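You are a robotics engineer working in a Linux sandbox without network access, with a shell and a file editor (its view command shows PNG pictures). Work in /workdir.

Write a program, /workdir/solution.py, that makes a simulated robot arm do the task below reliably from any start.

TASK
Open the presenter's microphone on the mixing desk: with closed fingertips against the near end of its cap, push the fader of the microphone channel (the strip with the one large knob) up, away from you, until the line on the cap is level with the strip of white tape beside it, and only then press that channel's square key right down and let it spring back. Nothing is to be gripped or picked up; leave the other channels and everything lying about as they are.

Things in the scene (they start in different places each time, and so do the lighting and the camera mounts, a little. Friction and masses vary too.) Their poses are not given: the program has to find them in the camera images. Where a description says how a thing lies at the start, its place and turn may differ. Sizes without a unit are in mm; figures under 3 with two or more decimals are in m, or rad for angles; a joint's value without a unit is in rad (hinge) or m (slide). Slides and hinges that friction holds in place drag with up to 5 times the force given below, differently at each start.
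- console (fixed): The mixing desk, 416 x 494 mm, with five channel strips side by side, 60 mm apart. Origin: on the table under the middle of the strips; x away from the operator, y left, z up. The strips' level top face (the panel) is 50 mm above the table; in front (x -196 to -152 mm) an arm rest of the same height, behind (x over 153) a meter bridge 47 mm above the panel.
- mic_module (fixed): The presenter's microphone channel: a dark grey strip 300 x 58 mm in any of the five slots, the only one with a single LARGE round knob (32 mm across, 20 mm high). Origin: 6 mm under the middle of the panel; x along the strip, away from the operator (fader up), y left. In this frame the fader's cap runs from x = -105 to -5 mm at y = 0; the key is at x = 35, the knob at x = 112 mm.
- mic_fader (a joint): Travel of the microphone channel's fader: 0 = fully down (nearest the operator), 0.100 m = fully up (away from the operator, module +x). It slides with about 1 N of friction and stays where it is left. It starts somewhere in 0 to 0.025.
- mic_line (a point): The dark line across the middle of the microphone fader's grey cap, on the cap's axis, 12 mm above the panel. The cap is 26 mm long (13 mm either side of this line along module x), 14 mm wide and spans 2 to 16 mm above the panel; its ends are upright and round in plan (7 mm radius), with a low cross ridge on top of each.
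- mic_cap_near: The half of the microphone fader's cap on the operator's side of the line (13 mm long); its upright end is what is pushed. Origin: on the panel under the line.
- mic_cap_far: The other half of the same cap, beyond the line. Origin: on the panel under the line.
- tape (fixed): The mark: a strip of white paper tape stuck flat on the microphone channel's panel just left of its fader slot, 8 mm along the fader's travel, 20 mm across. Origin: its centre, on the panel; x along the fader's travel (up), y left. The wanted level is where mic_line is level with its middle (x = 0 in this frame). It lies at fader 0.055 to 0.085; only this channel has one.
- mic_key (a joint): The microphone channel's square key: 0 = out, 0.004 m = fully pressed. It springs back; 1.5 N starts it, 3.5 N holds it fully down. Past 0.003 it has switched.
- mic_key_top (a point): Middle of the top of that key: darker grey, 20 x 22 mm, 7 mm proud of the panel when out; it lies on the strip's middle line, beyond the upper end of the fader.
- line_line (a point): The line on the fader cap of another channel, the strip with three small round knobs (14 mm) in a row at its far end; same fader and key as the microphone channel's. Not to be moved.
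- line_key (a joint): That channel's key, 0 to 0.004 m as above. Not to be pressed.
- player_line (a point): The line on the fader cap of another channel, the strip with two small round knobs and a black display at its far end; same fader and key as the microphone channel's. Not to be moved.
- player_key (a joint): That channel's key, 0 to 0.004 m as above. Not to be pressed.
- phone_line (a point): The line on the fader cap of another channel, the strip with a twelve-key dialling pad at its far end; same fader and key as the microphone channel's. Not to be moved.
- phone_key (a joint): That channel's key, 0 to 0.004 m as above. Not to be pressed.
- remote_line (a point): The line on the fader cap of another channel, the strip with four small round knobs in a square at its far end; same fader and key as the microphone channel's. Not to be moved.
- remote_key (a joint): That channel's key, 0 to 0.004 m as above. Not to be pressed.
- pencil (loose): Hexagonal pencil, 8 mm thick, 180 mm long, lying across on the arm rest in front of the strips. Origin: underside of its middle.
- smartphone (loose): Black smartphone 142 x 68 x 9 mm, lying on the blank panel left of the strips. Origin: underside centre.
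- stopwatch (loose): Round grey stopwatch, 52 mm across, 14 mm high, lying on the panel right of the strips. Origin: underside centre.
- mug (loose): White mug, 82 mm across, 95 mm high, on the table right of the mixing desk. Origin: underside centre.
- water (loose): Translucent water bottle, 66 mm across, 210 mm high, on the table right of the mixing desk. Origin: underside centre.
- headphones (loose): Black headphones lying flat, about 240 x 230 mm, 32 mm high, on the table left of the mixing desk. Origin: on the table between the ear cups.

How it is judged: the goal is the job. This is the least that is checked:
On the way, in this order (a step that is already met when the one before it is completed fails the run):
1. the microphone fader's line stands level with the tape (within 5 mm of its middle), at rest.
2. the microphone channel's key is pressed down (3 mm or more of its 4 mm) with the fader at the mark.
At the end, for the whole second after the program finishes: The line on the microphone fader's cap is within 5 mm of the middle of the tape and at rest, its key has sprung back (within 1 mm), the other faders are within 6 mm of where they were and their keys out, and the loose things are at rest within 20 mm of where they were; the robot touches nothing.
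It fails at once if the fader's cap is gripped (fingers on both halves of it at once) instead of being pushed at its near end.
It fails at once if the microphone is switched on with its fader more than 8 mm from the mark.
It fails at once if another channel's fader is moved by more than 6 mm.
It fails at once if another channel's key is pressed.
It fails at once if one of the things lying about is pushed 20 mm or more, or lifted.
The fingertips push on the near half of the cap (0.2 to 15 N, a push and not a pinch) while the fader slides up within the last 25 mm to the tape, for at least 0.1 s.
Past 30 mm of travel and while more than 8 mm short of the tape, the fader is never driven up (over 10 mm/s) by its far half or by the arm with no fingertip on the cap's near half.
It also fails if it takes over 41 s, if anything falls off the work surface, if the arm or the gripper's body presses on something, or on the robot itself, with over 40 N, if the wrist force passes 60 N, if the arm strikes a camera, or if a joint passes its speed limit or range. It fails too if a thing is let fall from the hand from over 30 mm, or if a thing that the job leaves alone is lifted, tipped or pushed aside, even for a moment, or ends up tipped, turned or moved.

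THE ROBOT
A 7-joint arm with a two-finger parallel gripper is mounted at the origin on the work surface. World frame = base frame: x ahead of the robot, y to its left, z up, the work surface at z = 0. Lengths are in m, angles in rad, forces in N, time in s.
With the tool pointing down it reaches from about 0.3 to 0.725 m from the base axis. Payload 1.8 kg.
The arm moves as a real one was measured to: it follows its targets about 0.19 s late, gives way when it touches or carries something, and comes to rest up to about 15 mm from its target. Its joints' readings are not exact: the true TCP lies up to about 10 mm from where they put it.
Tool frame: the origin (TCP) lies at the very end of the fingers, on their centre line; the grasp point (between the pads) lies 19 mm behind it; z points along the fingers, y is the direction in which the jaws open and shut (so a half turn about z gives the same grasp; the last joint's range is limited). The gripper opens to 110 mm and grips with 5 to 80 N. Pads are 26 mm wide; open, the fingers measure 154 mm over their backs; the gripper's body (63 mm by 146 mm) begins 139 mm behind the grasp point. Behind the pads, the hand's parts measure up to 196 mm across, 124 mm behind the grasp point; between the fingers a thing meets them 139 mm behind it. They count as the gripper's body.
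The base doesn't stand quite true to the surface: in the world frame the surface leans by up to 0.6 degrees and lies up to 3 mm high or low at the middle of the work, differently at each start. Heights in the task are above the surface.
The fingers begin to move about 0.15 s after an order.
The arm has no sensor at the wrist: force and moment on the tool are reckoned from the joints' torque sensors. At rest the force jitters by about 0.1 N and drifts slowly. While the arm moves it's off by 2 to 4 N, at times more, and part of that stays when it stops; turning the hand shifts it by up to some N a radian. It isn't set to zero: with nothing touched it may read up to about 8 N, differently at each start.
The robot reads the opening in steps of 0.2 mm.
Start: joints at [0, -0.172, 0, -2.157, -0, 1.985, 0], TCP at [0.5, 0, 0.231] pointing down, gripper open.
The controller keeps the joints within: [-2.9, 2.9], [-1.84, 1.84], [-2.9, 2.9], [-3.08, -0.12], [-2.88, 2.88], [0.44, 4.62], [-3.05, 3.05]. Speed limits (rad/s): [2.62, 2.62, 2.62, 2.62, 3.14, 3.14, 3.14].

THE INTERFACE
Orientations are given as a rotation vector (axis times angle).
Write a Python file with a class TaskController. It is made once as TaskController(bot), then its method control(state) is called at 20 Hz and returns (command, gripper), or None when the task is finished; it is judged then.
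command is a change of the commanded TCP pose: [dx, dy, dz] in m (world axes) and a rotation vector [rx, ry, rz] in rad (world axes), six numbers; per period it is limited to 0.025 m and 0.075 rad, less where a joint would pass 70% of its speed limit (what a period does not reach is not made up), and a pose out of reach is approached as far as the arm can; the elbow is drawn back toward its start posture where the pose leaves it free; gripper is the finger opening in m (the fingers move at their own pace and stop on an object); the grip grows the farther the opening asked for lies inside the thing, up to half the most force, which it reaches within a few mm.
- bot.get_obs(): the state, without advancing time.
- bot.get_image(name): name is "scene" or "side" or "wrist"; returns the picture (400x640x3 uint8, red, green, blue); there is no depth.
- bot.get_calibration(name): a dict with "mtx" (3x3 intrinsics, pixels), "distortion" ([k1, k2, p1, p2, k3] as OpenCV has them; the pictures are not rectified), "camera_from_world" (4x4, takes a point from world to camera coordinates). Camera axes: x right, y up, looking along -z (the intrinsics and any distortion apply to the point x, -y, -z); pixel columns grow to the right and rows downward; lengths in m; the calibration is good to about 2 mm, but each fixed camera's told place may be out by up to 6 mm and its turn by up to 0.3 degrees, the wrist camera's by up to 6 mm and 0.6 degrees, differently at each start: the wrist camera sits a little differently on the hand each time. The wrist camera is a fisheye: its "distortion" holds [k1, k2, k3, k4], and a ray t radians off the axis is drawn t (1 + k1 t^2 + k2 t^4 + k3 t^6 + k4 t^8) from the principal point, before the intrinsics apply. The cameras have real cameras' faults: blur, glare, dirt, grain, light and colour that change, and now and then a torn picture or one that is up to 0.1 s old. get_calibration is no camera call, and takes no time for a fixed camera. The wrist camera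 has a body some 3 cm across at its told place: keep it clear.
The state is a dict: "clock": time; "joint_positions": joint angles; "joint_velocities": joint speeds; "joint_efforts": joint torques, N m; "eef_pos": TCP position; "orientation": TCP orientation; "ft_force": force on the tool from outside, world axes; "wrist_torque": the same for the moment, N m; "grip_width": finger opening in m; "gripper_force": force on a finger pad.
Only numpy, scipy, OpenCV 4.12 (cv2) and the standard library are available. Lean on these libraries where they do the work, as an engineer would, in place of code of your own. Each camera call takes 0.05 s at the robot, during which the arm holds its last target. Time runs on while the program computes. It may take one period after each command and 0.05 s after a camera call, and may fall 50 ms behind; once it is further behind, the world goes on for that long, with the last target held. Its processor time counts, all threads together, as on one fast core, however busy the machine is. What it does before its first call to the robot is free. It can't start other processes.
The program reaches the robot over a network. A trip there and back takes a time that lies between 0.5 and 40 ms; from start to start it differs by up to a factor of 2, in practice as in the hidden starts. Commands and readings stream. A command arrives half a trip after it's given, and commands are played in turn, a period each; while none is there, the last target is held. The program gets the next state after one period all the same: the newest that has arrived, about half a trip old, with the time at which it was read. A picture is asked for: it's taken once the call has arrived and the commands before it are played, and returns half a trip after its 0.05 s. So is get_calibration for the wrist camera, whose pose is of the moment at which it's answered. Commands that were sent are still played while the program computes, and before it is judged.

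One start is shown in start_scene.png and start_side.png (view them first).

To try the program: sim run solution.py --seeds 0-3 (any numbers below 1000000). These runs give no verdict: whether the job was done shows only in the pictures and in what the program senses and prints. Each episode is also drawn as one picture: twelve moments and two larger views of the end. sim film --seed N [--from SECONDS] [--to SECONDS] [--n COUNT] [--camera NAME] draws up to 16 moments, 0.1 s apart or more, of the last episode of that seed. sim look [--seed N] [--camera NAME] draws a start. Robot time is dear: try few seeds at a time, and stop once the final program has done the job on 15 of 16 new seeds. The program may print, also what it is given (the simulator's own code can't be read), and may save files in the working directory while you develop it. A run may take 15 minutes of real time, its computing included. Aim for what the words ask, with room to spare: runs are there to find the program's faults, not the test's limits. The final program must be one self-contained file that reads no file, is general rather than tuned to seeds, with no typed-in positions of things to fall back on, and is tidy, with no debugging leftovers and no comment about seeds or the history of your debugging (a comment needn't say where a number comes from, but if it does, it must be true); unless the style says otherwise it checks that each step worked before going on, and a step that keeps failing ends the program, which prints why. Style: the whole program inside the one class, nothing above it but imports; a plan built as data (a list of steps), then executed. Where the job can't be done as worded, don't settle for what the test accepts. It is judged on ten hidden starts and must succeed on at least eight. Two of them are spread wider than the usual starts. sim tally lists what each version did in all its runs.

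View /workdir/start_scene.png

View /workdir/start_side.png

```bash
cd /workdir; ls -la; sim --help; nproc; python3 -c "import cv2,scipy,numpy;print(cv2.__version__,scipy.__version__,numpy.__version__)"
```

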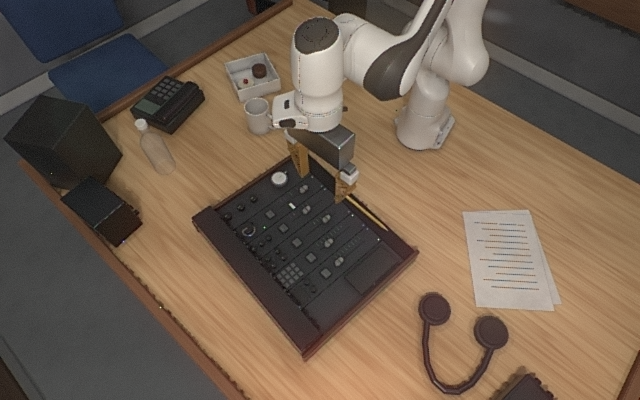

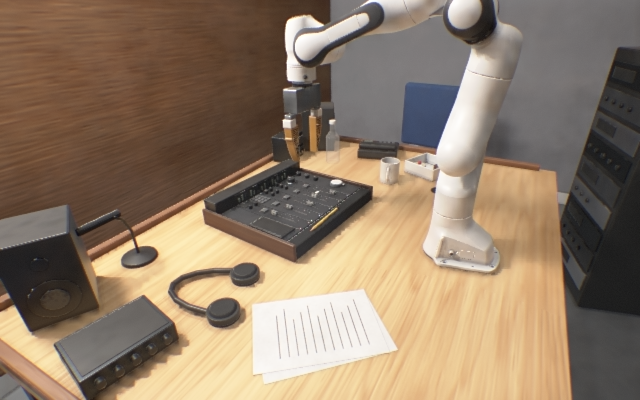

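```text
total 704
drwxr-xr-x  3 agent agent   4096 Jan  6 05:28 .
drwxr-xr-x 23 root  root    4096 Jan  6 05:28 ..
drwxr-xr-x  2 agent agent   4096 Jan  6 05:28 pics
-rw-r--r--  1 agent agent 382473 Jan  1  1970 start_scene.png
-rw-r--r--  1 agent agent 320376 Jan  1  1970 start_side.png
usage: sim [-h] {run,look,film,tally} ...

positional arguments:
  {run,look,film,tally}

options:
  -h, --help            show this help message and exit
4
4.12.0 1.16.1 2.3.5
```

```bash
cd /workdir; sim run --help; sim look --help; sim film --help; sim look --seed 0 --camera wrist; sim look --seed 1 --camera wrist; ls pics
```

```text
usage: sim run [-h] [--seeds SEEDS] [--film] program

positional arguments:
  program

options:
  -h, --help     show this help message and exit
  --seeds SEEDS
  --film
usage: sim look [-h] [--seed SEED] [--camera CAMERA]

options:
  -h, --help       show this help message and exit
  --seed SEED
  --camera CAMERA
usage: sim film [-h] [--seed SEED] [--from START] [--to STOP] [--n N]
                [--camera CAMERA]

options:
  -h, --help       show this help message and exit
  --seed SEED
  --from START
  --to STOP
  --n N
  --camera CAMERA
picture: /workdir/pics/look_1.png
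picture: /workdir/pics/look_2.png
look_1.png
look_2.png
```

View /workdir/pics/look_1.png

View /workdir/pics/look_2.png

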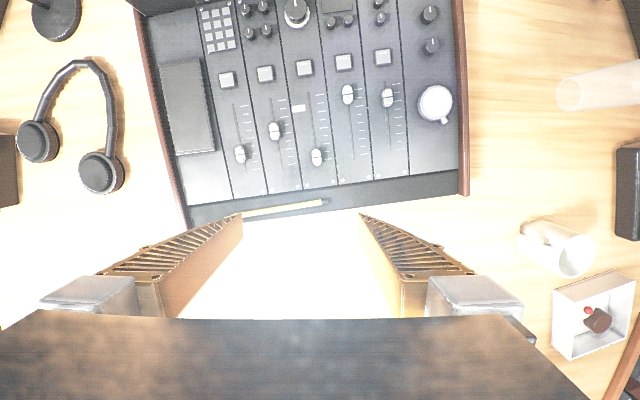

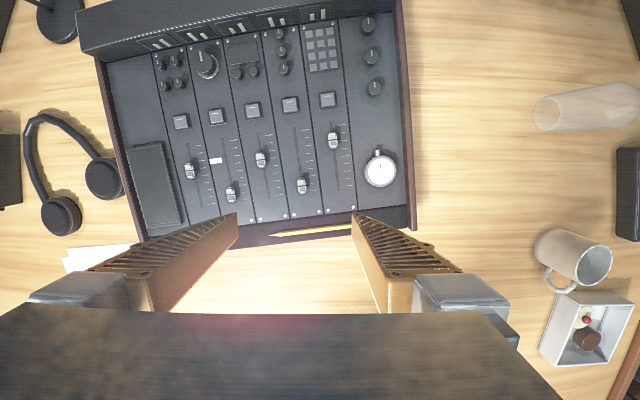

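```bash
cd /workdir; mkdir -p data; cat > probe.py <<'E'
import numpy as np, cv2, pickle, time, os
from scipy.spatial.transform import Rotation as R
class TaskController:
    def __init__(s,bot):
        s.bot=bot; s.g=s.run(); s.log=[]; s.shots=[]
    def shot(s,name='wrist'):
        im=s.bot.get_image(name); c=s.bot.get_calibration(name); s.shots.append((name,im,c,s.bot.get_obs()))
    def mv(s,d,n,g=0,w=16):
        for i in range(n):
            k=(1-np.cos(2*np.pi*(i+.5)/n))/n
            yield np.array(d)*k,g
        for i in range(w): yield np.zeros(6),g
    def run(s):
        s.shot(); s.shot('scene'); s.shot('side')
        yield from s.mv([0]*6,20); s.shot()
        yield from s.mv([0,0,-.06,0,0,0],20); s.shot()
        yield from s.mv([0,0.06,0,0,0,0],20); s.shot()
        yield from s.mv([0,-0.12,0,0,0,0],30); s.shot()
        yield from s.mv([-0.03,0.06,-.06,0,0,0],20); s.shot();s.shot('scene'); s.shot('side')
        n=len([f for f in os.listdir('data') if f.startswith('p')])
        pickle.dump((s.shots,s.log),open(f'data/p{n}.pkl','wb'))
        print(n,s.shots[0][2],s.shots[0][3])
    def control(s,st):
        s.log.append(st)
        return next(s.g,None)
E
sim run probe.py --seeds 0-2; ls data
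```

```text
seed 0: ran (11.33 s)
  peaks (forces smoothed over 0.04 s; joint_speed as a share of its limit): {'wrist_N': 1.09, 'joint_speed': 0.14}
  printed:
    1 {'mtx': array([[237.05,   0.  , 319.5 ],
           [  0.  , 237.6 , 199.5 ],
           [  0.  ,   0.  ,   1.  ]]), 'distortion': array([0.3497, 0.0012, 0.    , 0.    ]), 'camera_from_world': array([[ 8.96898890e-04, -9.99999597e-01,  4.55093725e-05,
            -2.15776303e-02],
           [ 9.79110133e-01,  8.68909777e-04, -2.03328780e-01,
            -4.62109366e-01],
           [ 2.03328659e-01,  2.26924045e-04,  9.79110517e-01,
            -5.60174808e-01],
           [ 0.00000000e+00,  0.00000000e+00,  0.00000000e+00,
             1.00000000e+00]])} {'clock': 0.0583, 'joint_positions': array([-3.61738293e-05, -1.72687454e-01, -4.98694164e-06, -2.15596136e+00,
            3.26569108e-05,  1.98557698e+00, -7.21568892e-05]), 'joint_velocities': array([ 1.13649389e-04,  2.59185793e-04,  1.20754317e-04,  7.88913560e-05,
            1.52102484e-04, -5.96269834e-04,  4.52425207e-06]), 'joint_efforts': array([ -1.21287837, -28.51478957,  -1.41313054,  25.9752227 ,
             0.38027717,   2.35430566,  -0.09437715]), 'eef_pos': array([ 5.00643152e-01, -1.12314022e-05,  2.32022299e-01]), 'orientation': array([-3.14155994e+00, -2.81850380e-05, -3.61761654e-03]), 'ft_force': array([ 2.10673768,  2.28422274, -3.66562512]), 'wrist_torque': array([ 0.19000382, -0.30861806, -0.06987517]), 'gripper_force': 0.0, 'grip_width': 0.11045200000000001}
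seed 1: ran (11.32 s)
  peaks (forces smoothed over 0.04 s; joint_speed as a share of its limit): {'wrist_N': 1.09, 'joint_speed': 0.14}
  printed:
    0 {'mtx': array([[237.05,   0.  , 319.5 ],
           [  0.  , 237.6 , 199.5 ],
           [  0.  ,   0.  ,   1.  ]]), 'distortion': array([0.3497, 0.0012, 0.    , 0.    ]), 'camera_from_world': array([[ 8.96493154e-04, -9.99999597e-01,  4.54919432e-05,
            -2.15841596e-02],
           [ 9.79110366e-01,  8.68516319e-04, -2.03327660e-01,
            -4.62113492e-01],
           [ 2.03327538e-01,  2.26823488e-04,  9.79110750e-01,
            -5.60167790e-01],
           [ 0.00000000e+00,  0.00000000e+00,  0.00000000e+00,
             1.00000000e+00]])} {'clock': 0.05, 'joint_positions': array([-5.51985571e-05, -1.72705778e-01,  3.10675702e-05, -2.15597533e+00,
           -3.49798713e-05,  1.98554578e+00, -6.08028264e-06]), 'joint_velocities': array([ 8.03073698e-04, -8.03642947e-05, -7.49893589e-05,  9.39014100e-04,
           -2.13987836e-04, -6.89626559e-04,  6.14715086e-04]), 'joint_efforts': array([  1.86804025, -26.99795912,   1.72233914,  25.52367738,
             0.89251311,   2.76567428,  -0.29247502]), 'eef_pos': array([ 5.00628188e-01, -2.27612804e-05,  2.32022089e-01]), 'orientation': array([ 3.14155321e+00, -6.98639439e-06,  3.57545265e-03]), 'ft_force': array([-0.07339757, -3.19845882, -0.80076788]), 'wrist_torque': array([-0.07377326,  0.07346241, -0.25668368]), 'gripper_force': 0.0, 'grip_width': 0.11045200000000001}
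seed 2: ran (11.32 s)
  peaks (forces smoothed over 0.04 s; joint_speed as a share of its limit): {'wrist_N': 1.08, 'joint_speed': 0.14}
  printed:
    2 {'mtx': array([[237.05,   0.  , 319.5 ],
           [  0.  , 237.6 , 199.5 ],
           [  0.  ,   0.  ,   1.  ]]), 'distortion': array([0.3497, 0.0012, 0.    , 0.    ]), 'camera_from_world': array([[ 8.96740297e-04, -9.99999597e-01,  4.56313315e-05,
            -2.16018094e-02],
           [ 9.79110200e-01,  8.68729773e-04, -2.03328459e-01,
            -4.62115799e-01],
           [ 2.03328338e-01,  2.27010925e-04,  9.79110584e-01,
            -5.60173250e-01],
           [ 0.00000000e+00,  0.00000000e+00,  0.00000000e+00,
             1.00000000e+00]])} {'clock': 0.05, 'joint_positions': array([-1.57082814e-05, -1.72670626e-01, -2.05166353e-05, -2.15598603e+00,
           -3.02822623e-05,  1.98556895e+00, -6.28933258e-06]), 'joint_velocities': array([-0.00035911, -0.00074498,  0.00031462, -0.00012898,  0.00025519,
            0.00012003,  0.00103901]), 'joint_efforts': array([-1.29995676e-03, -2.84324160e+01, -1.61368870e-01,  2.65850545e+01,
            4.82260610e-01,  2.84415857e+00, -2.20720425e-02]), 'eef_pos': array([ 5.00628137e-01, -2.62055520e-05,  2.32001477e-01]), 'orientation': array([ 3.14156641e+00, -2.74297830e-05,  3.53982774e-03]), 'ft_force': array([-0.1729002 , -0.31389659, -3.58041884]), 'wrist_torque': array([ 0.28156445, -0.04551693, -0.01615561]), 'gripper_force': 0.0, 'grip_width': 0.11045200000000001}
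seed 0 drawn, picture: /workdir/pics/film_3_0.png
seed 1 drawn, picture: /workdir/pics/film_3_1.png
seed 2 drawn, picture: /workdir/pics/film_3_2.png
3 run
p0.pkl
p1.pkl
p2.pkl
```

```bash
cd /workdir; cat > v.py <<'E'
import pickle,numpy as np,cv2
from scipy.spatial.transform import Rotation as R
np.set_printoptions(precision=4,suppress=True,linewidth=150)
for n in range(3):
    sh,log=pickle.load(open(f'data/p{n}.pkl','rb'))
    ims=[]
    for name,im,c,st in sh:
        T=np.linalg.inv(c['camera_from_world'])
        if name=='wrist':
            Rt=R.from_rotvec(st['orientation']).as_matrix()
            print(st['clock'],st['eef_pos'],(R.from_matrix(Rt)*R.from_rotvec([np.pi,0,0])).as_rotvec(),Rt.T@(T[:3,3]-st['eef_pos']),st['grip_width'],st['ft_force'])
            ims.append(im)
        elif n==0: print(name,T[:3,3],c['mtx'][0],c['distortion'])
    cv2.imwrite(f'data/v{n}.png',np.vstack([np.hstack(ims[i:i+2]) for i in (0,2,4)])[...,::-1])
    if n==0: cv2.imwrite('data/big.png',cv2.resize(ims[-1],None,fx=2.5,fy=2.5,interpolation=cv2.INTER_CUBIC)[...,::-1])
E
python3 v.py
```

View /workdir/data/v2.png

View /workdir/data/big.png

```text
0.05 [ 0.5006 -0.      0.232 ] [-0.     -0.0023 -0.    ] [ 0.0663  0.021  -0.2223] 0.11045200000000001 [-0.0734 -3.1985 -0.8008]
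scene [0.8971 0.3429 1.0003] [386.35   0.   326.08] [0. 0. 0. 0. 0.]
side [-0.0983  1.0019  0.6569] [363.0833   0.     323.55  ] [-0.0547  0.0589 -0.0007  0.0007 -0.0194]
2.0083 [0.5006 0.     0.232 ] [-0.     -0.0023  0.0001] [ 0.0662  0.0211 -0.2223] 0.000424 [-0.05   -3.1773 -1.2037]
3.8667 [0.4988 0.     0.1735] [ 0.      0.0094 -0.    ] [ 0.0663  0.0211 -0.2223] 0.000424 [ 0.234 -1.734 -0.758]
5.7167 [0.4965 0.0561 0.1737] [-0.0076  0.0062  0.0146] [ 0.0663  0.021  -0.2223] 0.000424 [ 0.1262 -3.0703 -0.2053]
8.0667 [ 0.4966 -0.0559  0.1736] [ 0.009   0.0059 -0.0134] [ 0.0663  0.021  -0.2223] 0.000424 [ 0.0925 -2.9252 -0.3311]
9.925 [ 0.4701 -0.0016  0.1125] [-0.0021  0.0112  0.0147] [ 0.0663  0.021  -0.2224] 0.000424 [ 0.1418 -2.5142  0.2656]
scene [0.8971 0.3429 1.0003] [386.35   0.   326.08] [0. 0. 0. 0. 0.]
side [-0.0983  1.0019  0.6569] [363.0833   0.     323.55  ] [-0.0547  0.0589 -0.0007  0.0007 -0.0194]
0.0583 [ 0.5006 -0.      0.232 ] [ 0.     -0.0023  0.    ] [ 0.0662  0.021  -0.2223] 0.11045200000000001 [ 2.1067  2.2842 -3.6656]
2.0167 [ 0.5006 -0.      0.232 ] [-0.     -0.0023  0.    ] [ 0.0663  0.021  -0.2223] 0.000424 [ 2.0603  2.0092 -3.6361]
3.8667 [ 0.4988 -0.      0.1735] [-0.      0.0094 -0.0001] [ 0.0663  0.021  -0.2224] 0.000424 [ 2.0425  2.4327 -4.4445]
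5.725 [0.4965 0.0562 0.1736] [-0.0076  0.0062  0.0147] [ 0.0663  0.0211 -0.2224] 0.000424 [ 0.9672  2.0732 -4.9764]
8.075 [ 0.4966 -0.0559  0.1736] [ 0.009   0.0059 -0.0133] [ 0.0663  0.0211 -0.2223] 0.000424 [ 3.1808  3.5761 -4.7975]
9.9333 [ 0.4701 -0.0016  0.1126] [-0.0021  0.0111  0.0147] [ 0.0662  0.0211 -0.2223] 0.000424 [ 1.3529  2.108  -3.5749]
0.05 [ 0.5006 -0.      0.232 ] [-0.     -0.0023 -0.    ] [ 0.0663  0.0211 -0.2224] 0.11045200000000001 [-0.1729 -0.3139 -3.5804]
2.0083 [ 0.5006 -0.      0.232 ] [-0.     -0.0023  0.    ] [ 0.0663  0.0211 -0.2223] 0.000424 [ 0.0237 -0.6139 -3.5024]
3.8583 [ 0.4988 -0.      0.1736] [-0.      0.0092 -0.0001] [ 0.0663  0.021  -0.2223] 0.000424 [ 0.8457 -2.2603 -2.6895]
5.7167 [0.4965 0.0561 0.1736] [-0.0076  0.0062  0.0145] [ 0.0663  0.0211 -0.2223] 0.000424 [ 0.208  -1.3407 -3.0342]
8.0667 [ 0.4966 -0.0559  0.1736] [ 0.009   0.0058 -0.0133] [ 0.0663  0.0211 -0.2223] 0.000424 [-1.2607 -0.0234 -3.435 ]
9.9167 [ 0.4701 -0.0016  0.1125] [-0.0021  0.0111  0.0147] [ 0.0662  0.0211 -0.2223] 0.000424 [-0.6075 -2.239  -3.5974]
```

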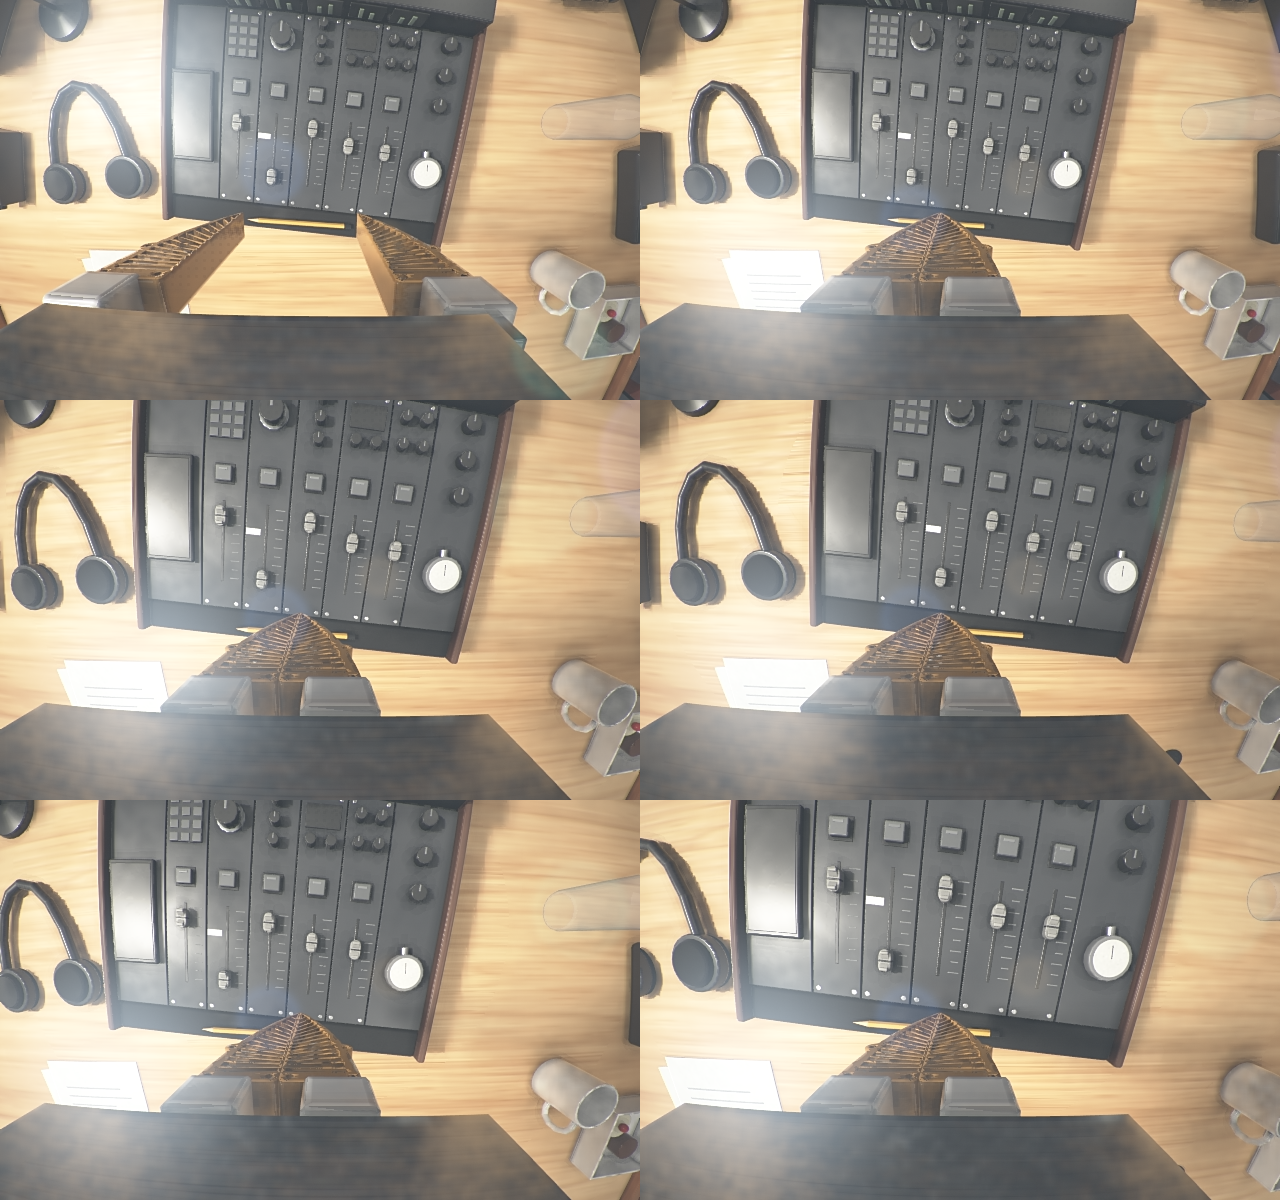

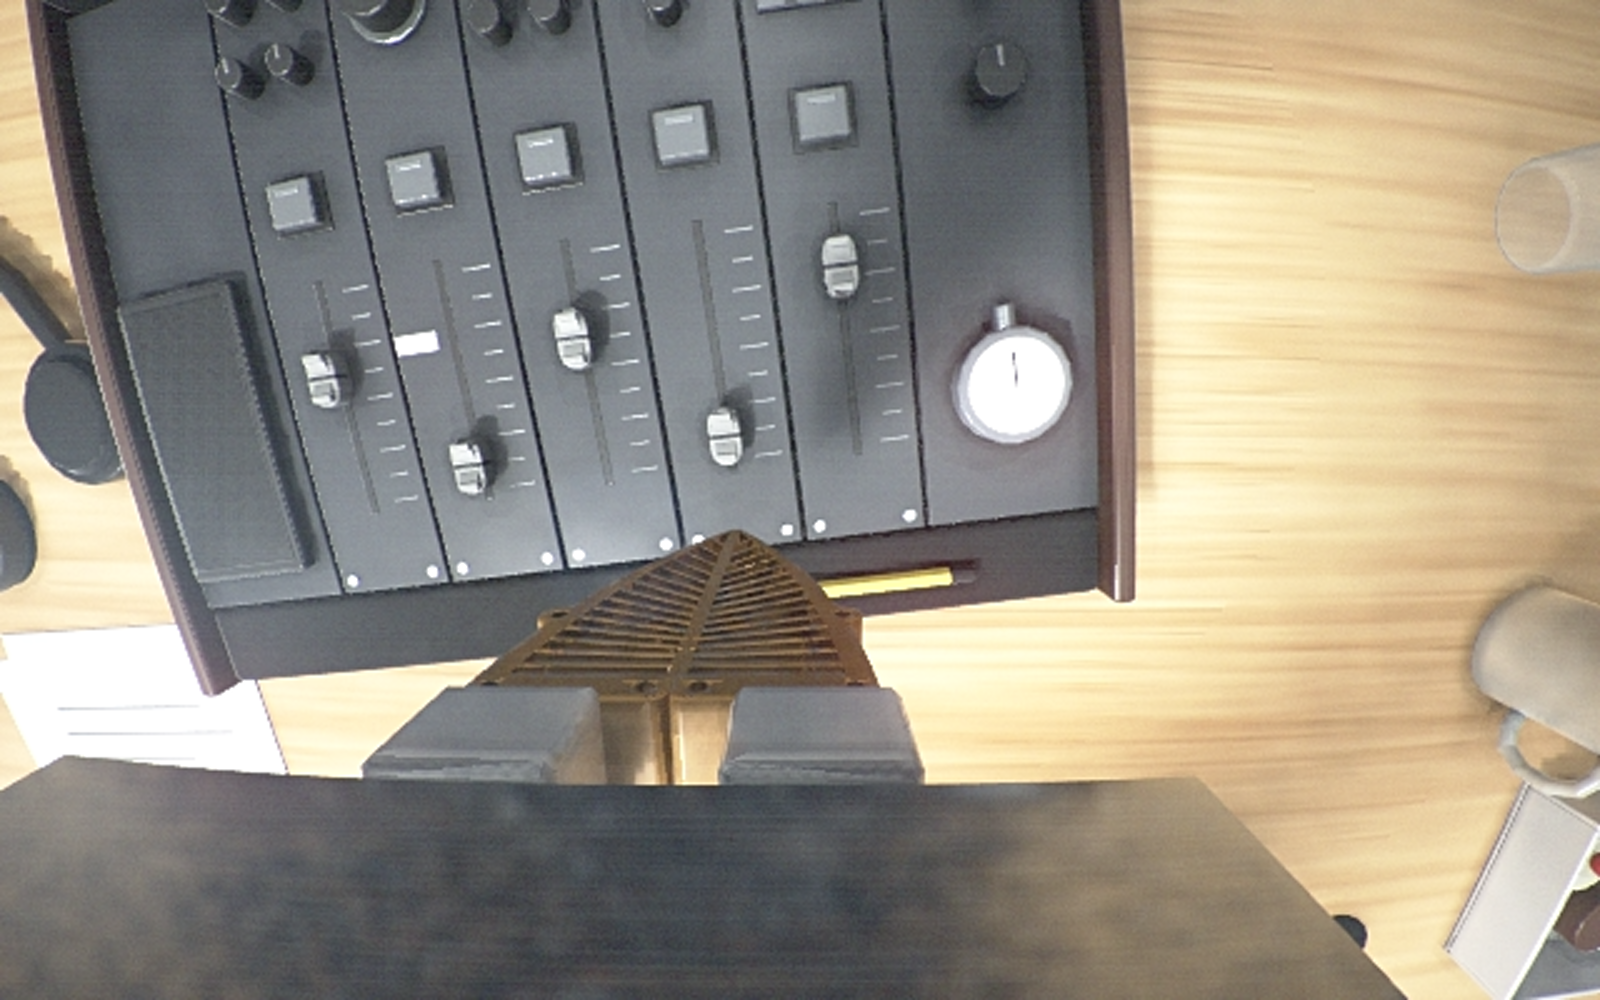

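```bash
cd /workdir; cat > v2.py <<'E'
import pickle,numpy as np,cv2
def proj(P,c):
    T=c['camera_from_world'];q=(P@T[:3,:3].T+T[:3,3])*[1,-1,-1]
    r=np.hypot(q[...,0],q[...,1]);t=np.arctan2(r,q[...,2]);k=c['distortion']
    d=t*(1+k[0]*t**2+k[1]*t**4)/np.maximum(r,1e-9);K=c['mtx']
    return np.stack([K[0,0]*q[...,0]*d+K[0,2],K[1,1]*q[...,1]*d+K[1,2]],-1)
out=[];tips=[];sd=[]
for n in range(3):
    sh,log=pickle.load(open(f'data/p{n}.pkl','rb'))
    w=[s for s in sh if s[0]=='wrist']
    row=[]
    for name,im,c,st in (w[0],w[-1]):
        X,Y=np.meshgrid(np.arange(.75,.3,-.001),np.arange(.3,-.3,-.001),indexing='ij')
        uv=proj(np.stack([X,Y,X*0+.05],-1),c).astype(np.float32)
        row.append(cv2.remap(im,uv,None,cv2.INTER_CUBIC))
    out.append(np.hstack(row))
    tips.append(np.hstack([cv2.resize(w[0][1][190:260,210:390],None,fx=6,fy=6,interpolation=cv2.INTER_CUBIC),cv2.resize(w[-1][1][190:260,260:340],None,fx=6,fy=6,interpolation=cv2.INTER_CUBIC)]))
    print([proj(st['eef_pos']+np.array([x,0,0]),c) for x in (0,.005,.013)])
    sd.append(np.hstack([cv2.resize(sh[-1][1][100:240,240:380],None,fx=4,fy=4,interpolation=cv2.INTER_CUBIC),cv2.resize(sh[-2][1][120:260,260:400],None,fx=4,fy=4,interpolation=cv2.INTER_CUBIC)]))
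cv2.imwrite('data/r.png',np.vstack(out)[...,::-1])
cv2.imwrite('data/t.png',np.vstack(tips)[...,::-1])
cv2.imwrite('data/s.png',np.vstack(sd)[...,::-1])
E
python3 v2.py
```

View /workdir/data/r.png

View /workdir/data/t.png

View /workdir/data/s.png

```text
[array([297.85709201, 219.15631905]), array([297.83655823, 214.2082899 ]), array([297.80286361, 206.19483355])]
[array([297.84355415, 219.12014422]), array([297.8229454 , 214.17073195]), array([297.78912826, 206.15501591])]
[array([297.83008507, 219.14113171]), array([297.80941281, 214.19235477]), array([297.77549315, 206.17768049])]
```

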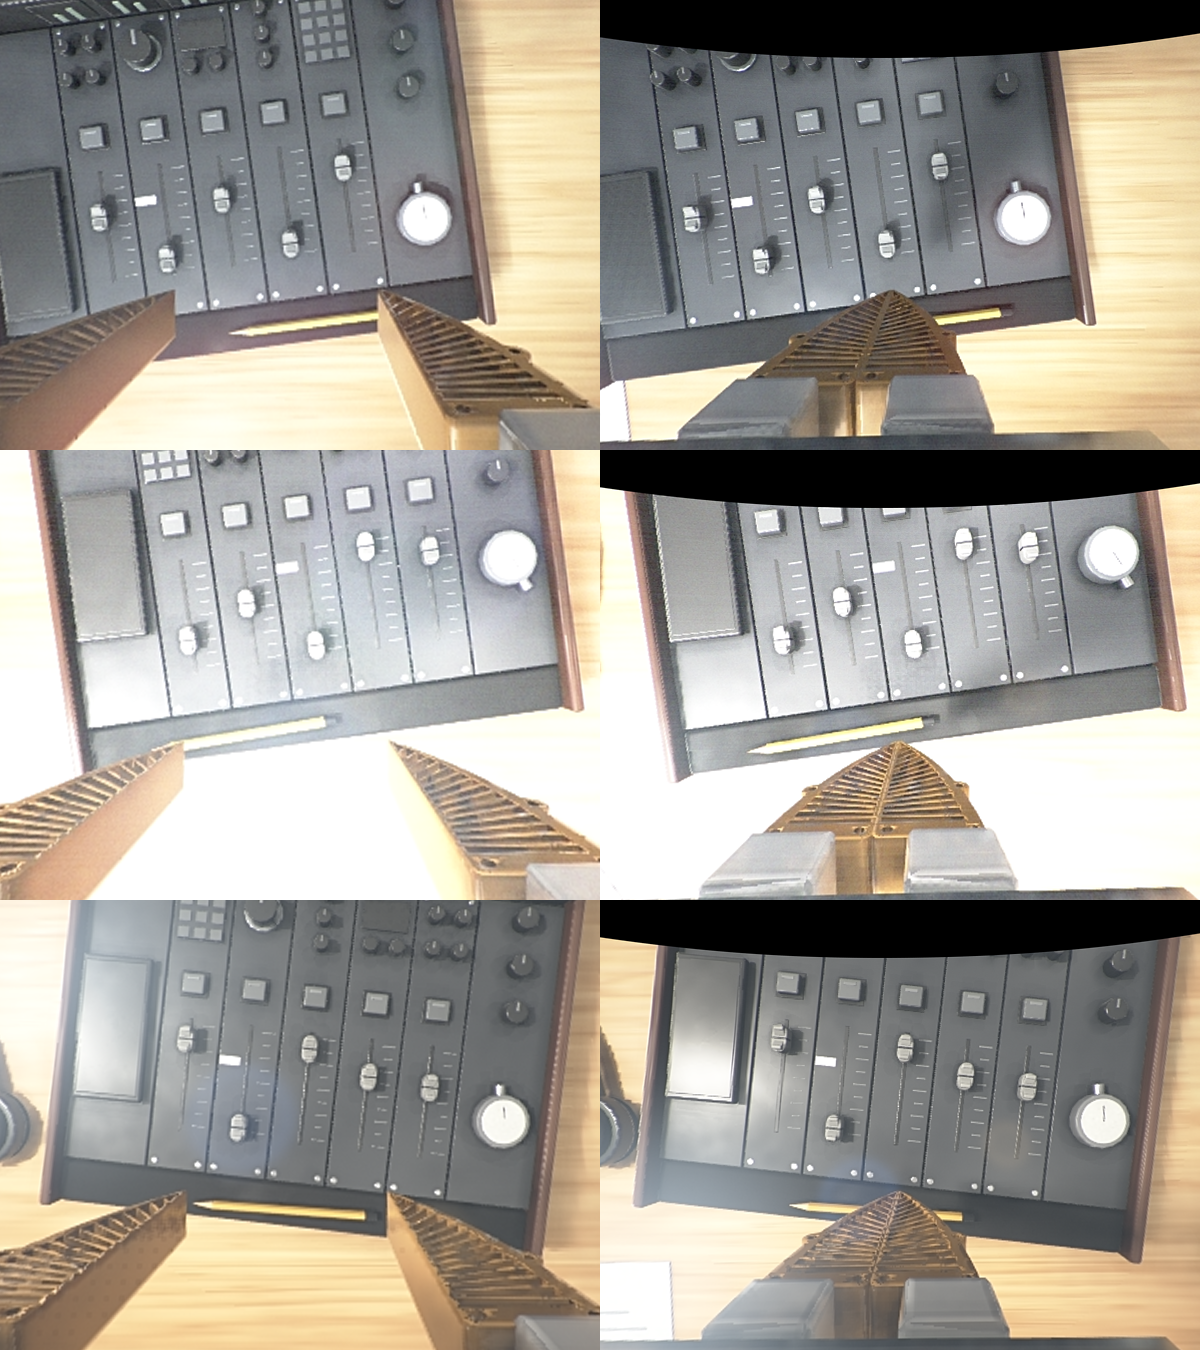

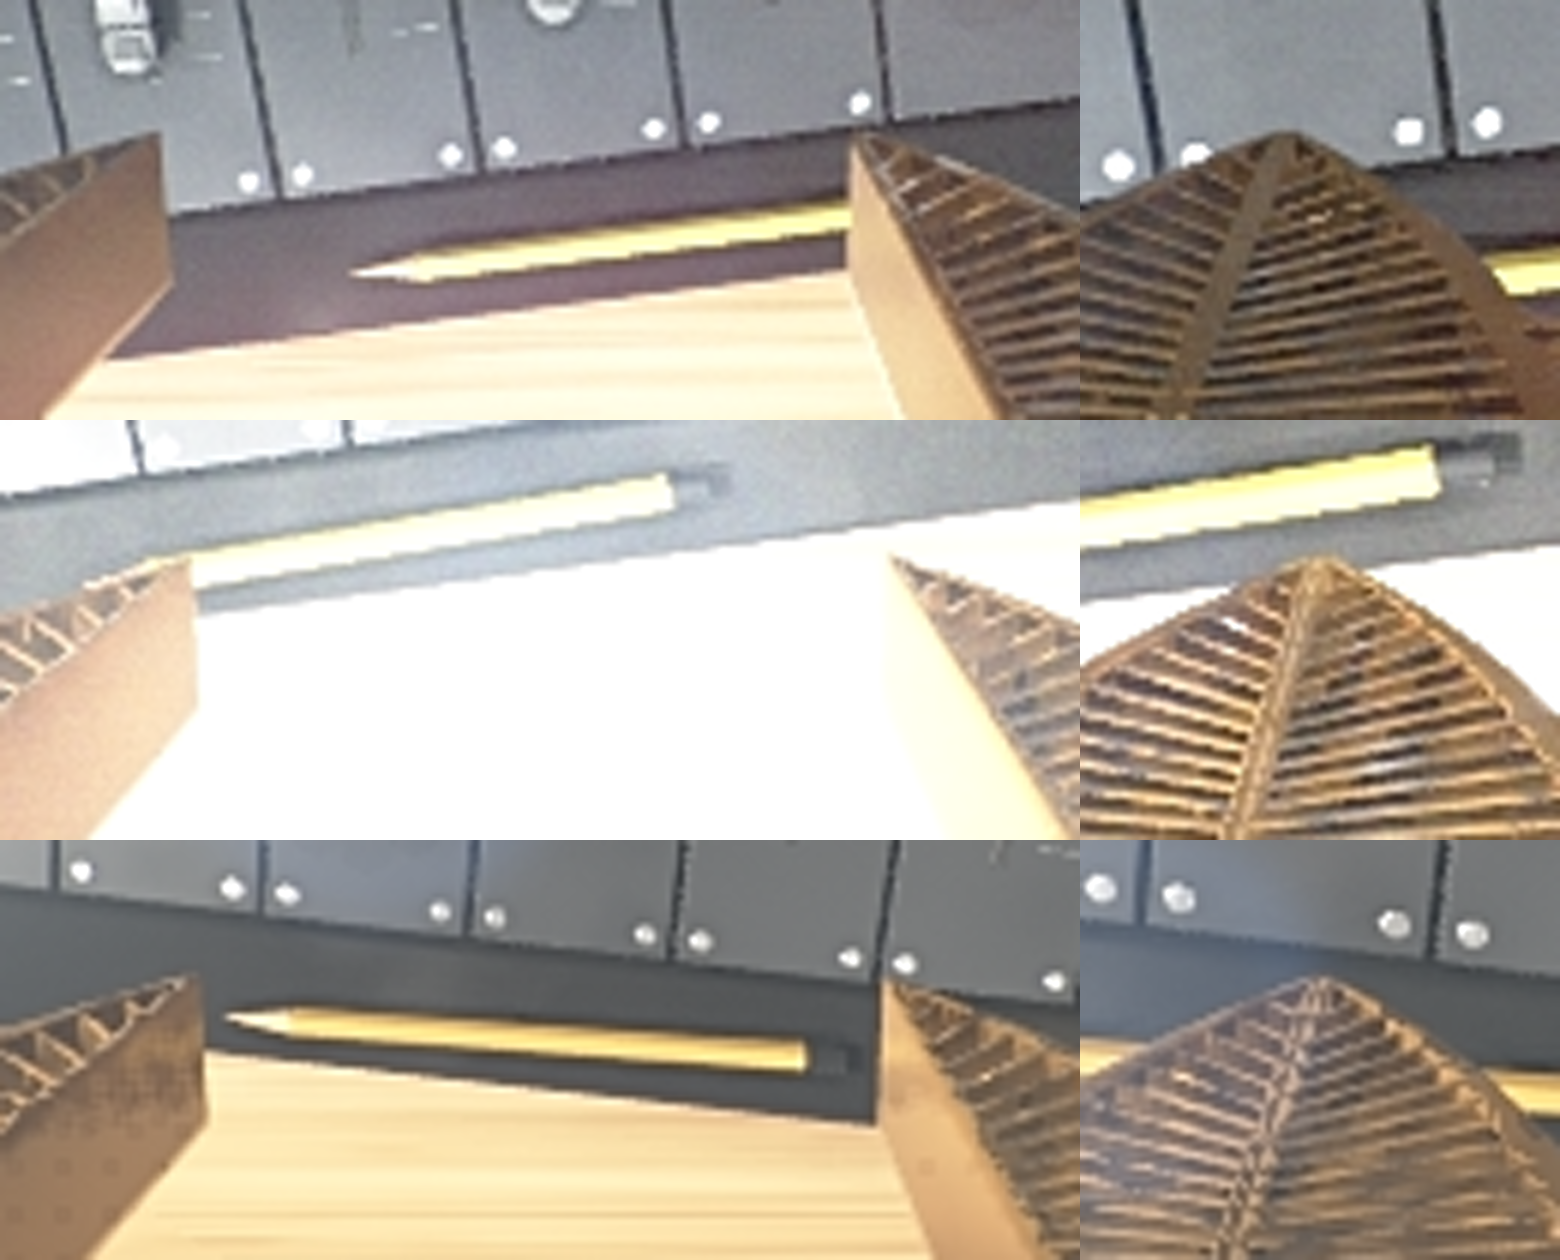

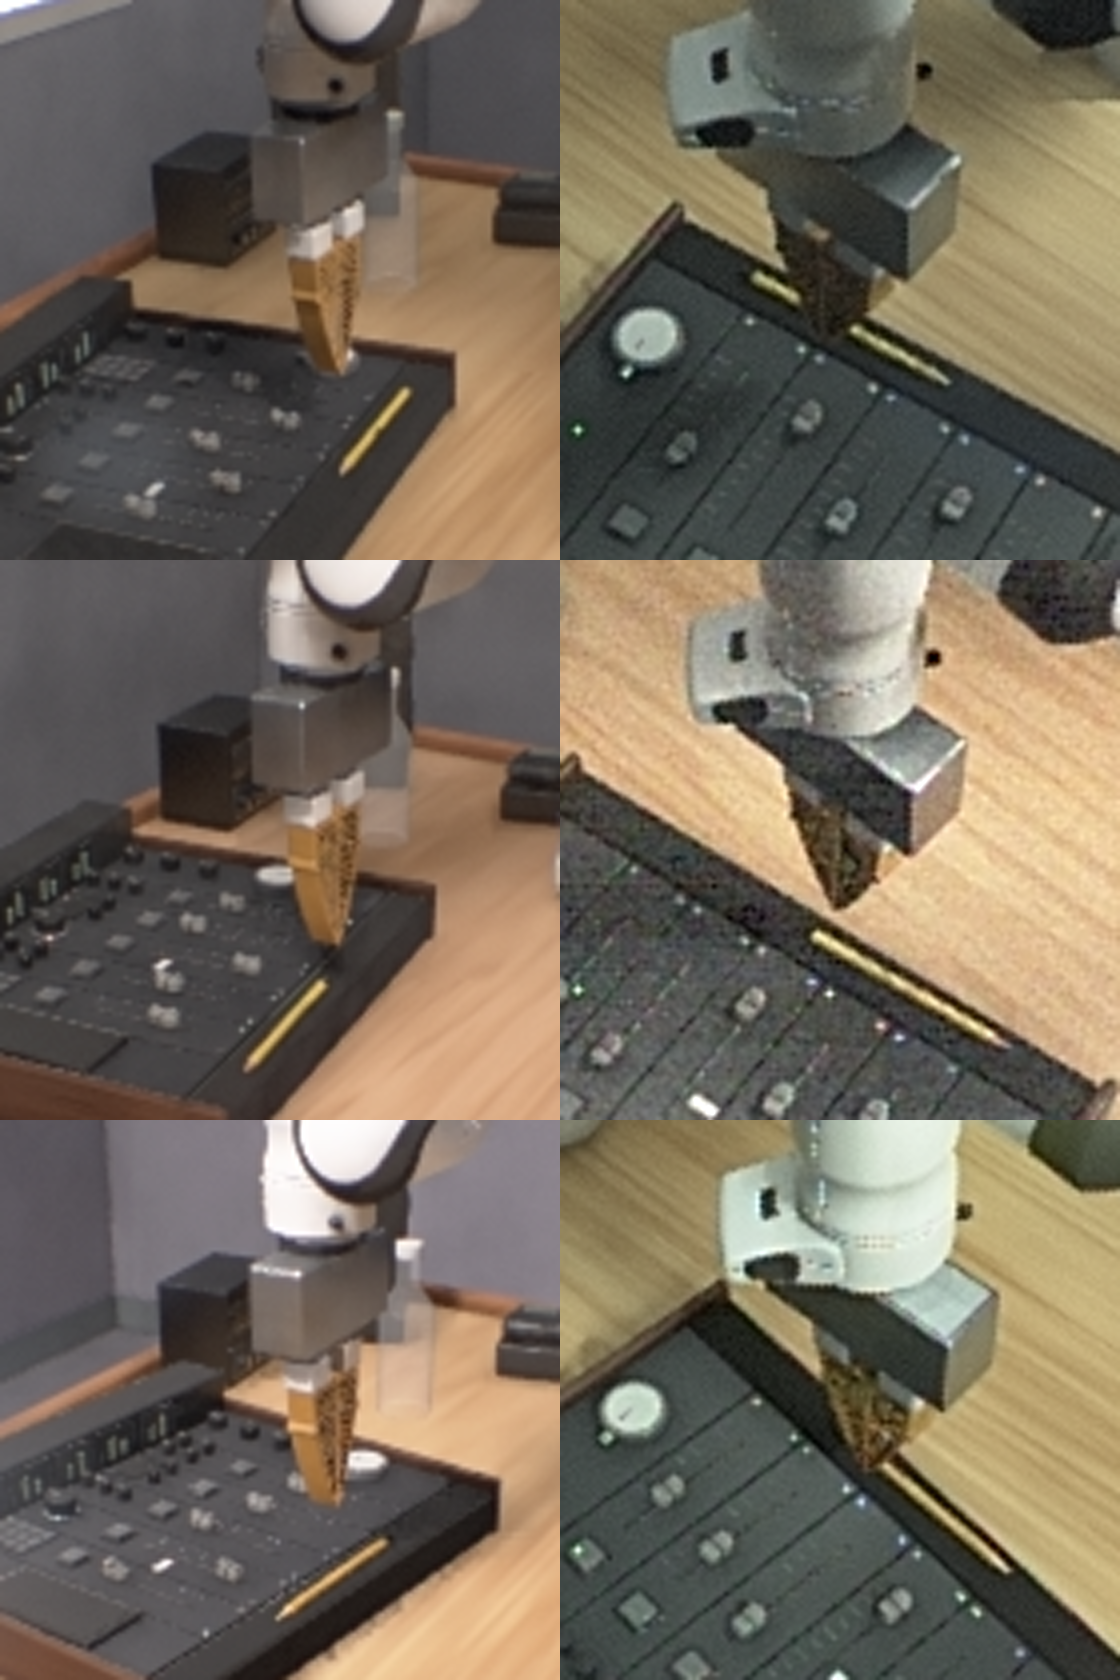

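```bash
cd /workdir; cat > v3.py <<'E'
import pickle,numpy as np,cv2,time
from scipy.spatial.transform import Rotation as R
F=np.diag([1.,-1,-1,1])
def proj(P,T,c):
    q=P@T[:3,:3].T+T[:3,3]
    r=np.hypot(q[...,0],q[...,1]);t=np.arctan2(r,q[...,2]);k=c['distortion']
    d=t*(1+k[0]*t**2+k[1]*t**4)/np.maximum(r,1e-9);K=c['mtx']
    return np.stack([K[0,0]*q[...,0]*d+K[0,2],K[1,1]*q[...,1]*d+K[1,2]],-1)
def grid(x0,x1,y0,y1,s,z):
    X,Y=np.meshgrid(np.arange(x1,x0-1e-9,-s),np.arange(y1,y0-1e-9,-s),indexing='ij');return np.stack([X,Y,X*0+z],-1)
def rect(im,G,T,c): return cv2.remap(im,proj(G,T,c).astype(np.float32),None,cv2.INTER_CUBIC)
def templ(G):
    x=G[...,0]*1e3;Y=G[...,1]*1e3;y=(Y+30)%60-30;ins=abs(Y)<150
    t=-1.5*((abs(y)>29)&(abs(Y)<152)&(abs(x)<150))
    t=t+1.*(ins&(np.hypot(abs(x)-144,abs(y)-23)<2.6))
    t=t+1.*(ins&(abs((x+55+6.25)%12.5-6.25)<.5)&(abs(x+55)<52)&(y<-12)&(y>-22))
    return t.astype(np.float32)
def hp(g):
    g=g.astype(np.float32);d=cv2.GaussianBlur(g,(0,0),1)-cv2.GaussianBlur(g,(0,0),3);return d
G=grid(-.16,.16,-.16,.16,.001,0)
tp=hp(cv2.resize(templ(grid(-.1604,.1604,-.1604,.1604,.0002,0)),G.shape[:2],interpolation=cv2.INTER_AREA))
acc=[]
for n in range(3):
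    sh,log=pickle.load(open(f'data/p{n}.pkl','rb'))
    D=None
    for name,im,c,st in sh:
        if name!='wrist':continue
        T=F@c['camera_from_world'];g=cv2.cvtColor(im,cv2.COLOR_RGB2GRAY)
        if D is None:
            best=(0,)
            for a in np.radians(np.arange(-14,14,1.)):
                W=np.eye(4);W[:3,:3]=R.from_rotvec([0,0,a]).as_matrix();W[:3,3]=[.6,0,.05]
                f=np.clip(hp(rect(g,grid(-.3,.3,-.3,.3,.001,0),T@W,c)),-10,10)
                _,v,_,l=cv2.minMaxLoc(cv2.matchTemplate(f,tp,cv2.TM_CCORR))
                if v>best[0]:
                    W[:3,3]+=W[:3,:3]@[.14-l[1]*.001,.14-l[0]*.001,0];best=(v,W)
            D=best[1]
        C=T@D
        for it in range(2):
            f=np.clip(hp(rect(g,G,C,c)),-15,15)
            uv=proj(G,C,c);m=((uv[...,1]>4)&(uv[...,1]<208)).astype(np.uint8)
            cc,H=cv2.findTransformECC(tp,f,np.eye(3,dtype=np.float32),cv2.MOTION_HOMOGRAPHY,(3,40,1e-5),m,3)
            p=np.array([[a,b] for a in (40,160,280) for b in (130,200,290)],float);q=cv2.perspectiveTransform(p[None],H)[0]
            to=lambda p:np.c_[.16-p[:,1]*.001,.16-p[:,0]*.001,0*p[:,0]]
            Q=to(q)@C[:3,:3].T+C[:3,3]
            ok,r,t=cv2.solvePnP(to(p),Q[:,:2]/Q[:,2:],np.eye(3),None)
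            C=np.eye(4);C[:3,:3]=cv2.Rodrigues(r)[0];C[:3,3]=t.ravel()
        D=np.linalg.inv(T)@C
        print(n,round(cc,3),D[:3,3].round(4),np.degrees(R.from_matrix(D[:3,:3]).as_rotvec()).round(2))
        for k in range(-2,3):
            g2=grid(-.16,.16,-.04,.04,.00025,0)+[0,k*.06,0]
            uv=proj(g2,C,c);m=((uv[...,1]>4)&(uv[...,1]<208))
            acc.append(np.where(m,rect(g,g2,C,c),np.nan))
        if st['clock']>9:cv2.imwrite(f'data/a{n}.png',rect(im,grid(-.16,.16,-.16,.16,.0004,0),C,c)[...,::-1])
acc=np.array(acc);acc-=np.nanmedian(acc[:,500:1200],axis=(1,2),keepdims=True)
a=np.nanmean(acc,0);np.save('data/avg.npy',a)
o=cv2.cvtColor(np.clip(np.nan_to_num(a)*2+110,0,255).astype(np.uint8),cv2.COLOR_GRAY2BGR)
for x in range(-160,161,10):cv2.putText(o,'- %d'%x,(0,(160-x)*4+4),0,.35,(0,255,255))
cv2.imwrite('data/avg.png',o)
E
python3 v3.py
```

View /workdir/data/avg.png

```text
0 0.591 [0.5936 0.0804 0.0543] [-0.84  0.02  7.77]
0 0.49 [0.5937 0.0798 0.0559] [-0.35  0.04  7.82]
Traceback (most recent call last):
  File "/workdir/v3.py", line 42, in <module>
    cc,H=cv2.findTransformECC(tp,f,np.eye(3,dtype=np.float32),cv2.MOTION_HOMOGRAPHY,(3,40,1e-5),m,3)
         ~~~~~~~~~~~~~~~~~~~~^^^^^^^^^^^^^^^^^^^^^^^^^^^^^^^^^^^^^^^^^^^^^^^^^^^^^^^^^^^^^^^^^^^^^^^
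cv2.error: OpenCV(4.12.0) /io/opencv/modules/video/src/ecc.cpp:589: error: (-7:Iterations do not converge) The algorithm stopped before its convergence. The correlation is going to be minimized. Images may be uncorrelated or non-overlapped in function 'findTransformECC'
```

```text
The path /workdir/data/avg.png does not exist. Please provide a valid path.
```

```bash
cd /workdir; python3 - <<'E'
s=open('v3.py').read()
s=s.replace("        for it in range(2):\n","""        f=np.clip(hp(rect(g,grid(-.175,.175,-.175,.175,.001,0),C,c)),-10,10)
        l=cv2.minMaxLoc(cv2.matchTemplate(f,tp,cv2.TM_CCORR))[3];C[:3,3]+=C[:3,:3]@[.015-l[1]*.001,.015-l[0]*.001,0]
        cv2.imwrite('data/dbg.png',cv2.resize(np.dstack([rect(g,G,C,c)]*2+[np.clip(rect(g,G,C,c)+tp*300,0,255).astype(np.uint8)]),None,fx=3,fy=3))
        for it in range(2):
""")
open('v3.py','w').write(s)
E
python3 v3.py
```

View /workdir/data/dbg.png

```text
0 0.591 [0.5936 0.0804 0.0543] [-0.84  0.02  7.77]
0 0.49 [0.5937 0.0798 0.0559] [-0.35  0.04  7.82]
Traceback (most recent call last):
  File "/workdir/v3.py", line 45, in <module>
    cc,H=cv2.findTransformECC(tp,f,np.eye(3,dtype=np.float32),cv2.MOTION_HOMOGRAPHY,(3,40,1e-5),m,3)
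         ~~~~~~~~~~~~~~~~~~~~^^^^^^^^^^^^^^^^^^^^^^^^^^^^^^^^^^^^^^^^^^^^^^^^^^^^^^^^^^^^^^^^^^^^^^^
cv2.error: OpenCV(4.12.0) /io/opencv/modules/video/src/ecc.cpp:589: error: (-7:Iterations do not converge) The algorithm stopped before its convergence. The correlation is going to be minimized. Images may be uncorrelated or non-overlapped in function 'findTransformECC'
```

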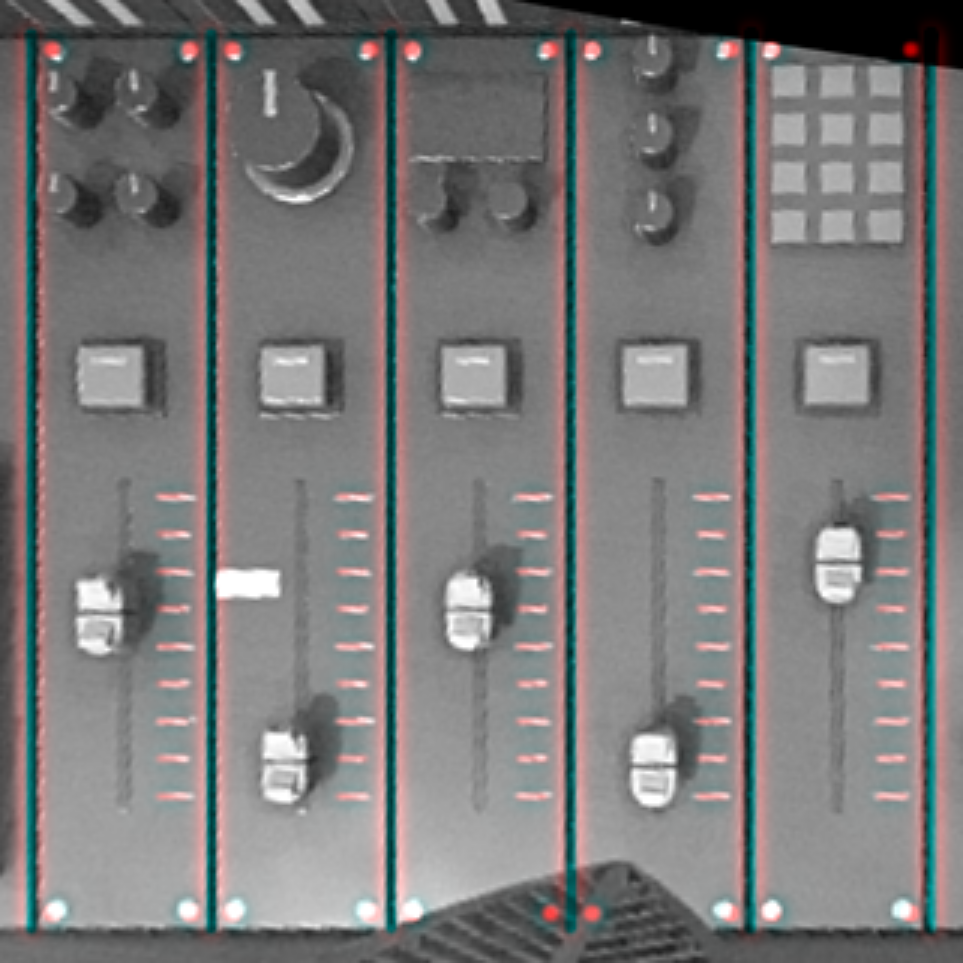

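```bash
cd /workdir; python3 - <<'E'
s=open('v3.py').read()
a=s.index("        for it in range(2):\n"); b=s.index("        D=np.linalg.inv(T)@C")
s=s[:a]+'''        for it in range(2):
            f=np.clip(hp(rect(g,G2,C,c)),-15,15);P=[];Q=[]
            for x,y,hx,hy in [(x,y-24,18,12) for x in(-92,-55,-18) for y in range(-120,121,60)]+[(x,y,8,13) for x in(-143,143) for y in range(-150,151,60)]:
                i,j=180-x,180-y
                m=cv2.matchTemplate(f[i-hx-5:i+hx+6,j-hy-5:j+hy+6],tp2[i-hx:i+hx+1,j-hy:j+hy+1],cv2.TM_CCOEFF_NORMED)
                _,v,_,(u,w)=cv2.minMaxLoc(m)
                if v<.55 or min(u,w)==0 or max(u,w)==10:continue
                sp=lambda a:.5*(a[0]-a[2])/(a[0]-2*a[1]+a[2])
                P.append([x,y,0]);Q.append([x-(w-5+sp(m[w-1:w+2,u])),y-(u-5+sp(m[w,u-1:u+2])),0])
            P=np.array(P)*1e-3;uv=proj(np.array(Q)*1e-3,C,c)
            def mk(p):
                M=np.eye(4);M[:3,:3]=R.from_rotvec(p[:3]).as_matrix();M[:3,3]=p[3:];return C@M
            from scipy.optimize import least_squares
            o=least_squares(lambda p:(proj(P,mk(p),c)-uv).ravel(),np.zeros(6),loss='cauchy',f_scale=.5);C=mk(o.x);cc=np.std(o.fun)
        print(len(P),end=' ')
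'''+s[b:]
s=s.replace("acc=[]","""acc=[];G2=grid(-.18,.18,-.18,.18,.001,0);tp2=hp(cv2.resize(templ(grid(-.1804,.1804,-.1804,.1804,.0002,0)),G2.shape[:2],interpolation=cv2.INTER_AREA))""")
open('v3.py','w').write(s)
E
python3 v3.py
```

View /workdir/data/avg.png

```text
25 0 0.243 [0.5938 0.0809 0.0531] [-1.01 -0.42  7.7 ]
26 0 0.273 [0.5938 0.0809 0.0532] [-1.07 -0.38  7.67]
25 0 0.297 [0.5933 0.0821 0.0533] [-0.86 -0.35  7.74]
25 0 0.285 [0.5946 0.0828 0.0538] [-0.48 -0.42  7.77]
25 0 0.302 [0.5919 0.0813 0.0526] [-0.78 -0.13  7.71]
21 0 0.338 [0.5926 0.084  0.0532] [-0.2  -0.28  7.89]
14 1 0.404 [0.638  0.1171 0.0583] [ 0.53 -1.15  7.92]
14 1 0.339 [0.6383 0.117  0.0581] [ 0.44 -1.4   7.73]
13 1 0.583 [0.6375 0.1179 0.0594] [ 0.22 -2.06  7.87]
13 1 0.378 [0.6392 0.1184 0.0575] [-1.17 -1.54  7.73]
16 1 0.785 [0.6356 0.1173 0.0573] [-0.38 -0.09  8.08]
11 1 0.733 [0.6243 0.1177 0.0588] [-0.47 -0.8   7.99]
27 2 0.206 [ 0.6171 -0.0112  0.0532] [-0.67 -1.32 -6.46]
27 2 0.202 [ 0.6171 -0.0112  0.0532] [-0.67 -1.32 -6.46]
22 2 0.23 [ 0.6164 -0.0094  0.0536] [-0.42 -1.46 -6.27]
22 2 0.265 [ 0.6175 -0.0088  0.0541] [-0.46 -1.39 -6.27]
22 2 0.531 [ 0.6153 -0.0101  0.0522] [-0.32 -1.28 -6.34]
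21 2 0.298 [ 0.6159 -0.0073  0.0535] [-0.28 -1.22 -6.21]
```

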